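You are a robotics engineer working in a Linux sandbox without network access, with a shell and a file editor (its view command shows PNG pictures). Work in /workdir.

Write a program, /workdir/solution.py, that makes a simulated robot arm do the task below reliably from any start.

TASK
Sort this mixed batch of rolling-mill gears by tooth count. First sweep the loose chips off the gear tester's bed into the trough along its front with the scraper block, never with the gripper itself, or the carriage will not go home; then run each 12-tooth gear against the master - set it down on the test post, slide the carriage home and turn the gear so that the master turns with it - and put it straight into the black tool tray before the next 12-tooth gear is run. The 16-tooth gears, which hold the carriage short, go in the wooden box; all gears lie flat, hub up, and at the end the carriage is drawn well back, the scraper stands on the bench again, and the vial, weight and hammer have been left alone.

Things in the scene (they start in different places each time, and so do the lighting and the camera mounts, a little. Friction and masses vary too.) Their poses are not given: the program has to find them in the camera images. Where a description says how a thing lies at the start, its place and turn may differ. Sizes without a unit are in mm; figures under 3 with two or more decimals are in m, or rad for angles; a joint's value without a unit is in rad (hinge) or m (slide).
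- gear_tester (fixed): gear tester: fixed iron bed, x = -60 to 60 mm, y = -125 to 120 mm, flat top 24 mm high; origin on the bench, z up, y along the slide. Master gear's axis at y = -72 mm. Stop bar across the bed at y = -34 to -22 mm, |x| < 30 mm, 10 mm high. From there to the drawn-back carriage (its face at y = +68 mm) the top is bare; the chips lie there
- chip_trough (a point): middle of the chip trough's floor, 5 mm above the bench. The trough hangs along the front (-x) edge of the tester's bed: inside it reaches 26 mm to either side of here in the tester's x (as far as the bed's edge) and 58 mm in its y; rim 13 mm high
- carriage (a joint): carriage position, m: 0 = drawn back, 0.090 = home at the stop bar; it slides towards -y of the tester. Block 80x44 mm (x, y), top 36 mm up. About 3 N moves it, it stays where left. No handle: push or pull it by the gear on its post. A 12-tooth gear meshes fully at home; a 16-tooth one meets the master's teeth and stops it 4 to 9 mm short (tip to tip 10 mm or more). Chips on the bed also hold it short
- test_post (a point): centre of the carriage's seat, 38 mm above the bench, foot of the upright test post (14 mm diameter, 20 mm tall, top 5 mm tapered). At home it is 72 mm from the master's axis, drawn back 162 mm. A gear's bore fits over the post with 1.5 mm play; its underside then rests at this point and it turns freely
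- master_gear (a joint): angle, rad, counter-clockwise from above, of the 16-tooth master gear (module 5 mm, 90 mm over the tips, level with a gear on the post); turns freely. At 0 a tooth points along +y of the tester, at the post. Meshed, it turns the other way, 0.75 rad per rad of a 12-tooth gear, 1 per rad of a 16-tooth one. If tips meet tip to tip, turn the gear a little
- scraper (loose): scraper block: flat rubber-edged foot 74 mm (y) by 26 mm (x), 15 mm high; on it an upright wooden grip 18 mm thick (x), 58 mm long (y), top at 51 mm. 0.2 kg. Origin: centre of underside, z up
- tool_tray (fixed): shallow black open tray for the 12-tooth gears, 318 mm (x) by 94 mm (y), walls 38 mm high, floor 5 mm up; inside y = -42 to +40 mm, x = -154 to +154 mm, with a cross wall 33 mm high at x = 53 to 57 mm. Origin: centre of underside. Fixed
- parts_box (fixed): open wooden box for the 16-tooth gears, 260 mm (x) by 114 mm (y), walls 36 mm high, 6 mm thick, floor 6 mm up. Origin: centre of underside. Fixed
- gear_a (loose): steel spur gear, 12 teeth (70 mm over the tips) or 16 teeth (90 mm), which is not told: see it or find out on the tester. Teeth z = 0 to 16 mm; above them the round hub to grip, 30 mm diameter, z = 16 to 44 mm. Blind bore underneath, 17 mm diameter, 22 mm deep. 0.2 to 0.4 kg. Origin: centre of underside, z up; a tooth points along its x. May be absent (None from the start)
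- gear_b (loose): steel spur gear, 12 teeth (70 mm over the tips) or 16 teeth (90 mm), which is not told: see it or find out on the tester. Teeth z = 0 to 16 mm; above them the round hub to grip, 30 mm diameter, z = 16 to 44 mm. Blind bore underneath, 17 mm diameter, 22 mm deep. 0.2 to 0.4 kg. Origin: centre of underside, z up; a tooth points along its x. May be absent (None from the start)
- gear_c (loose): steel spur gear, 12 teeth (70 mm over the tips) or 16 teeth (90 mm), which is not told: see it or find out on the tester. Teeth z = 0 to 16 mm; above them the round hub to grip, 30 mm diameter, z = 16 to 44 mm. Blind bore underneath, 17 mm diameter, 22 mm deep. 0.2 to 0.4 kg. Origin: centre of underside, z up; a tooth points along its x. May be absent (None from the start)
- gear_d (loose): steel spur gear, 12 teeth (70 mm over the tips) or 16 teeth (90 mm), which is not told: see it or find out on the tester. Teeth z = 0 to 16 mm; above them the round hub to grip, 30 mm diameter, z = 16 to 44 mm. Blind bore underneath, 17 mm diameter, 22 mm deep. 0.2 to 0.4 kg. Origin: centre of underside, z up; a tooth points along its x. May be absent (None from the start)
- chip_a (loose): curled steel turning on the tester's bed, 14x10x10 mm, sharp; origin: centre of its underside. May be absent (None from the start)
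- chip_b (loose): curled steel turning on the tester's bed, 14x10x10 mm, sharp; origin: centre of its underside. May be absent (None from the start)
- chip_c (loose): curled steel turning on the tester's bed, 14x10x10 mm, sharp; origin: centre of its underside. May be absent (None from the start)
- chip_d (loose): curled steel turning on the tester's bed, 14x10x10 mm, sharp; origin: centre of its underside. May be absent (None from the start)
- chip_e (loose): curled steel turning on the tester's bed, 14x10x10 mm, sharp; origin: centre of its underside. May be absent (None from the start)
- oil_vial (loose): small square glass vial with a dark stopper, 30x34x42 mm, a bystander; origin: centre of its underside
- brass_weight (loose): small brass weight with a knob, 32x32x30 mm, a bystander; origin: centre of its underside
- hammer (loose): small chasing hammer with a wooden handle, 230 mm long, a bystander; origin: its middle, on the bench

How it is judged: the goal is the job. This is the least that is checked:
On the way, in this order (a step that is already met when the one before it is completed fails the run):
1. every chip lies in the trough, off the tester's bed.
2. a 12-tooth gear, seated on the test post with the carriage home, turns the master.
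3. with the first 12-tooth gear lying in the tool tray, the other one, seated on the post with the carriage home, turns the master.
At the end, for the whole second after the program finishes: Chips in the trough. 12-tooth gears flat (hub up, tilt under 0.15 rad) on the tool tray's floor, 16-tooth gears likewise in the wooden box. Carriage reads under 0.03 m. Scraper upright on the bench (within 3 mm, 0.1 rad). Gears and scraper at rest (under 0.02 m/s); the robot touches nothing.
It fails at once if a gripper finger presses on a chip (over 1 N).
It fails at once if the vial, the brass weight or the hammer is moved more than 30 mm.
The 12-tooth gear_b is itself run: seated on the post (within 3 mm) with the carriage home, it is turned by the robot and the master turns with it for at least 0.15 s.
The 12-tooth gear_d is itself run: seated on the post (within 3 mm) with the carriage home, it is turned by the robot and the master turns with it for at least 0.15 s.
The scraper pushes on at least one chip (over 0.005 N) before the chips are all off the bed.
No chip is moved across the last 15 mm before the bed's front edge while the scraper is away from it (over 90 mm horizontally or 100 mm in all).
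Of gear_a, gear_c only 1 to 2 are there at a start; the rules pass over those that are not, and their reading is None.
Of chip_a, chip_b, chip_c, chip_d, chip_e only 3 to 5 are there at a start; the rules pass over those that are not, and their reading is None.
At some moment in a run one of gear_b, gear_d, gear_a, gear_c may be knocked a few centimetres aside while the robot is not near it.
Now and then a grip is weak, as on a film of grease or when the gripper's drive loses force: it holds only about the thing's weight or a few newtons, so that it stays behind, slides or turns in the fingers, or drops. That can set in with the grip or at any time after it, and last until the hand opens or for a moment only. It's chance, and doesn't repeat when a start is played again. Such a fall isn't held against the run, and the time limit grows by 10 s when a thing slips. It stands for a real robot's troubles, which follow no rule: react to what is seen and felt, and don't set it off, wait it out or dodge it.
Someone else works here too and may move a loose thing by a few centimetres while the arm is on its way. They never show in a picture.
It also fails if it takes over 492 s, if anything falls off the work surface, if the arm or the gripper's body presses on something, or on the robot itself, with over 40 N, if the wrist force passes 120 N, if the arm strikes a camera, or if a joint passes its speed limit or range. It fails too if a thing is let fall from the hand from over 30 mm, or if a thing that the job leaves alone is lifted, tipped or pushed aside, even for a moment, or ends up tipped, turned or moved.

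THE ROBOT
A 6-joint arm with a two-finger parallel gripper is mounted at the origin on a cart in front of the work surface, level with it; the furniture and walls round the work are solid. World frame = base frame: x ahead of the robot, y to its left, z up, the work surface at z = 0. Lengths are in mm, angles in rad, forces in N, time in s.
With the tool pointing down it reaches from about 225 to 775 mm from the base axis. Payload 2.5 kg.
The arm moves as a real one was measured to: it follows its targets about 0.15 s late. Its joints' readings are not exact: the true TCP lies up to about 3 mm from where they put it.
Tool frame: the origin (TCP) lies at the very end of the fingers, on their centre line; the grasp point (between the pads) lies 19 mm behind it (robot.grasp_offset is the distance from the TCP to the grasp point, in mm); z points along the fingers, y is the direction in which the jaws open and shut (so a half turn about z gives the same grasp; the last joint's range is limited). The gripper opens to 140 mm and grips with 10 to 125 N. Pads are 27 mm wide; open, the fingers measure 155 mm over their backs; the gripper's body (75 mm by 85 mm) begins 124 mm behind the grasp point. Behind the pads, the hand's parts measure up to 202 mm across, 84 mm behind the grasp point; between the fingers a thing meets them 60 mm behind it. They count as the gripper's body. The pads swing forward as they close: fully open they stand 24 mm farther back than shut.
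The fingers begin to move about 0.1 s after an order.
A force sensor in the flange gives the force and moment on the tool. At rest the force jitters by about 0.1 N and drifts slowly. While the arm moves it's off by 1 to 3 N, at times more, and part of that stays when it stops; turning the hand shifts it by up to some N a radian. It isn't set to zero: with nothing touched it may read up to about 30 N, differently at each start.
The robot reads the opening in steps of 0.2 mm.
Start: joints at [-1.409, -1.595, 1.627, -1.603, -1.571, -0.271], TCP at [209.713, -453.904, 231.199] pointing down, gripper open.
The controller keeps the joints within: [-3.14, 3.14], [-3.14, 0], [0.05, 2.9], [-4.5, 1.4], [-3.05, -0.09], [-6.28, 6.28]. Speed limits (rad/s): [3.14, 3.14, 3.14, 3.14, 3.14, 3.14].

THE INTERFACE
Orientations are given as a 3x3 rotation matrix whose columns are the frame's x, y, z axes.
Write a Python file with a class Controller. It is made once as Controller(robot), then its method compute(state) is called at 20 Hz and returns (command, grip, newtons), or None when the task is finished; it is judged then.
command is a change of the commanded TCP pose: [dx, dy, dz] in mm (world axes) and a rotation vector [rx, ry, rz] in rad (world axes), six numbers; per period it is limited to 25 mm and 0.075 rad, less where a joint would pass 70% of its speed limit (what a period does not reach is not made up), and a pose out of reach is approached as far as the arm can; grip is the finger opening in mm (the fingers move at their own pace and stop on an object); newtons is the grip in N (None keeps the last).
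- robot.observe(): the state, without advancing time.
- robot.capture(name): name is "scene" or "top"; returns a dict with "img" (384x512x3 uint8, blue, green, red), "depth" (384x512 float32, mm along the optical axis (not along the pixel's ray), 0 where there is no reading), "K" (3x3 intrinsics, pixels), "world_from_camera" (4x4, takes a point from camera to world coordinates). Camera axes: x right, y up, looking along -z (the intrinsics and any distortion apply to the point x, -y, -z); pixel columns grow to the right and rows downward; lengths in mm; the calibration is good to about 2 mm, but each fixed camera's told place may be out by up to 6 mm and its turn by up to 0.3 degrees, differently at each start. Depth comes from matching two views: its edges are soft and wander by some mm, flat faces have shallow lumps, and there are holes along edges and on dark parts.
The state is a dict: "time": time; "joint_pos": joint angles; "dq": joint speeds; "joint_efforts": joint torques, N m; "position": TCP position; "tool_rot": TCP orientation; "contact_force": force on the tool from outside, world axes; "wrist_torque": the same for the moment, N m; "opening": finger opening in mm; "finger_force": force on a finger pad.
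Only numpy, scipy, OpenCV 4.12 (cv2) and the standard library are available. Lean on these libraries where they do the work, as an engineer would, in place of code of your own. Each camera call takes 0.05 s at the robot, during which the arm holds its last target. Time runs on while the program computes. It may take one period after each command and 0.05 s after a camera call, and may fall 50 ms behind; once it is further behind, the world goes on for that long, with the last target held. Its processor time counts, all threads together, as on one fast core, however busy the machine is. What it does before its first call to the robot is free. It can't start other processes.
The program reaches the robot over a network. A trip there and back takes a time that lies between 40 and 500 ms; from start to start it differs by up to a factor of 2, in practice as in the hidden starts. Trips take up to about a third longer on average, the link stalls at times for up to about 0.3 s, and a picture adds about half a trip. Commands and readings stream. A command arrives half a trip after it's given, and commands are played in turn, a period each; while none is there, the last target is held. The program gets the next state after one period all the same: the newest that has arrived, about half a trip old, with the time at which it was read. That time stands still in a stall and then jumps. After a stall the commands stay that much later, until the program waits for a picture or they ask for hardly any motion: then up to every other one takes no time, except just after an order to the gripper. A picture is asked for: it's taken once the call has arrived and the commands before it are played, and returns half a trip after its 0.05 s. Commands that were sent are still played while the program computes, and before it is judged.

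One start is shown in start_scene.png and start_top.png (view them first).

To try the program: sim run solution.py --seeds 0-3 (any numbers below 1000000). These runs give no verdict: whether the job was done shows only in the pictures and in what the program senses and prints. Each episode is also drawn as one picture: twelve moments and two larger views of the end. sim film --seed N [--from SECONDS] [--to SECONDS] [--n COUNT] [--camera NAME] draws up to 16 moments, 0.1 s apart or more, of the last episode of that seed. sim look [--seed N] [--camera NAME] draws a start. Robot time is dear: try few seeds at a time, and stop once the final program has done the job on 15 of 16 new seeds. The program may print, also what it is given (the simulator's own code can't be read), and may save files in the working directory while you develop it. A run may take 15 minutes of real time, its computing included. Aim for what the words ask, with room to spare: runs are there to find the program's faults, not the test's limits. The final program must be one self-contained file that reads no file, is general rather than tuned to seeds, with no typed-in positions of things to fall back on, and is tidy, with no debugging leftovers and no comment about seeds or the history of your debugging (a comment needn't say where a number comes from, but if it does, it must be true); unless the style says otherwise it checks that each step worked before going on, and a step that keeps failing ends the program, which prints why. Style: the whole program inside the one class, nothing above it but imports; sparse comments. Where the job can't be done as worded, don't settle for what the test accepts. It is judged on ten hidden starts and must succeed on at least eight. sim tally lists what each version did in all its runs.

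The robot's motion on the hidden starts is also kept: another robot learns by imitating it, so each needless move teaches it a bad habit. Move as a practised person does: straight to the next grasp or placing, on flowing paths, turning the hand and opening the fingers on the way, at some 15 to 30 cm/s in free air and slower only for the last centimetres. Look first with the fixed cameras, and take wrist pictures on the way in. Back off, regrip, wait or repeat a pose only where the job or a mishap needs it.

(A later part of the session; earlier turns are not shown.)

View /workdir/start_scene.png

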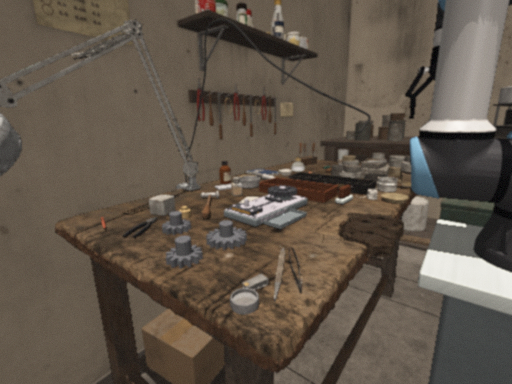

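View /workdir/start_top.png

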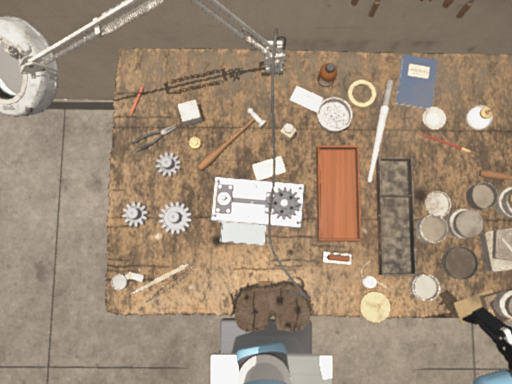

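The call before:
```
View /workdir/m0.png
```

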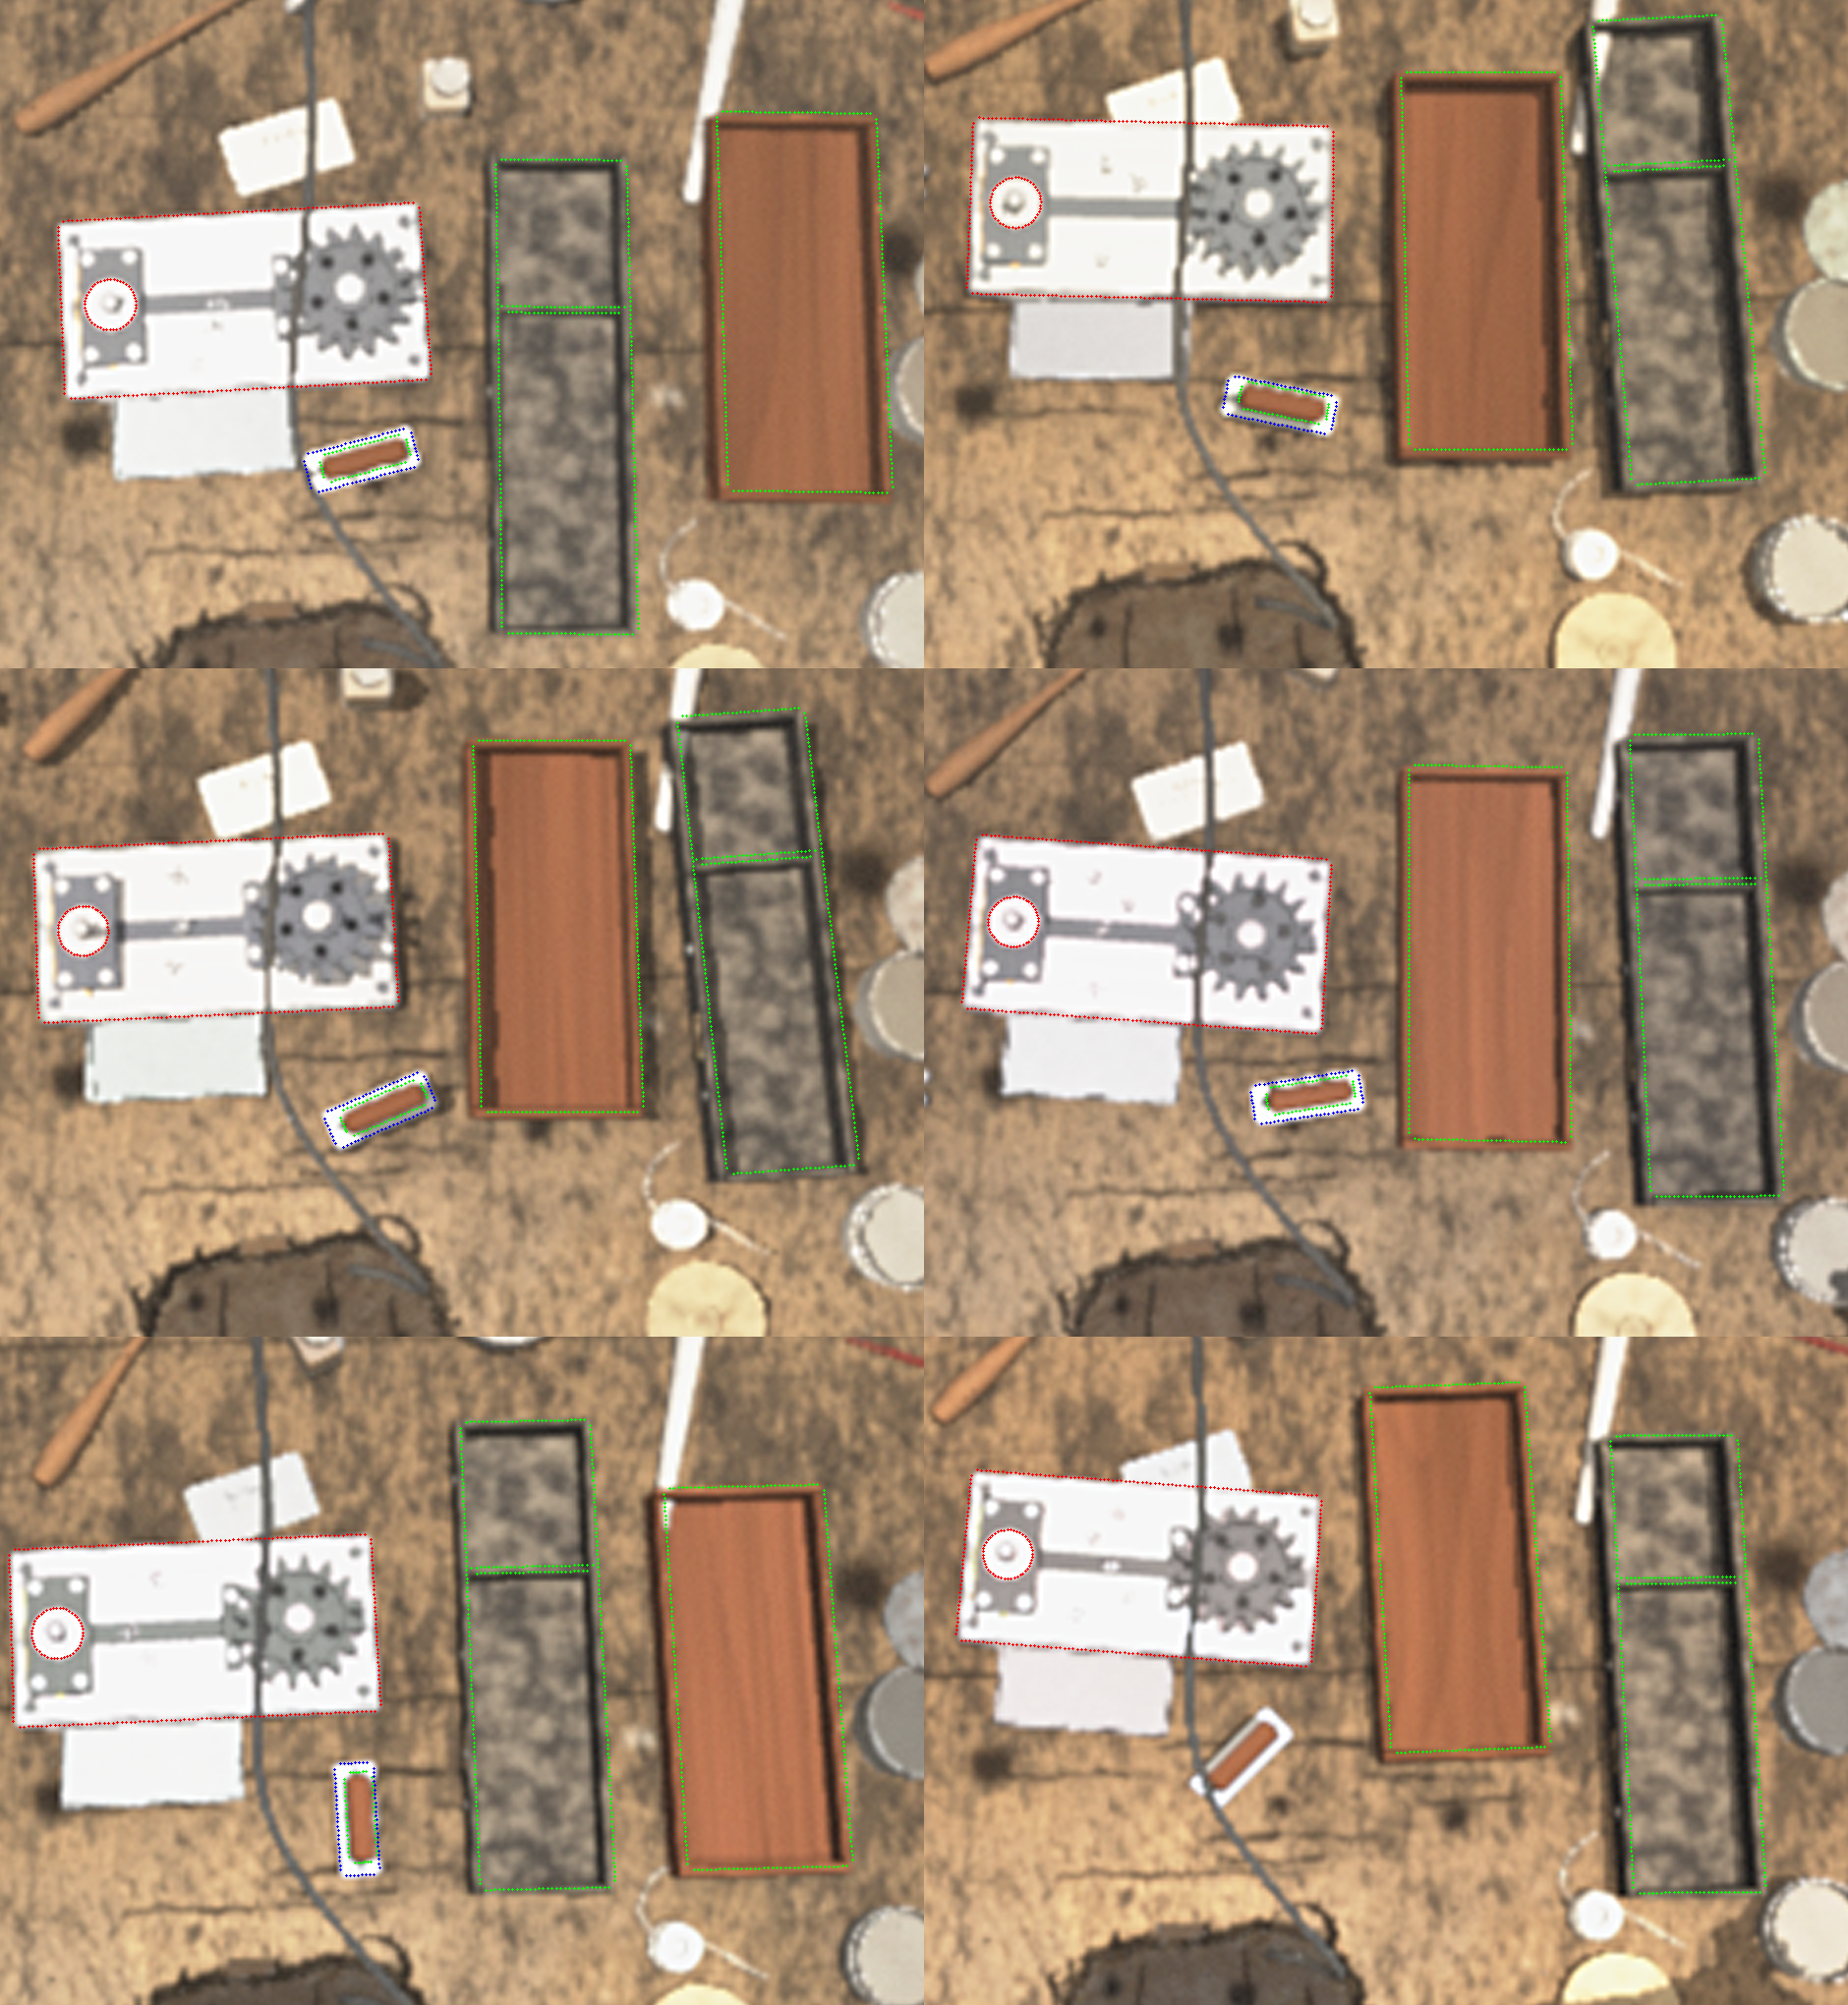

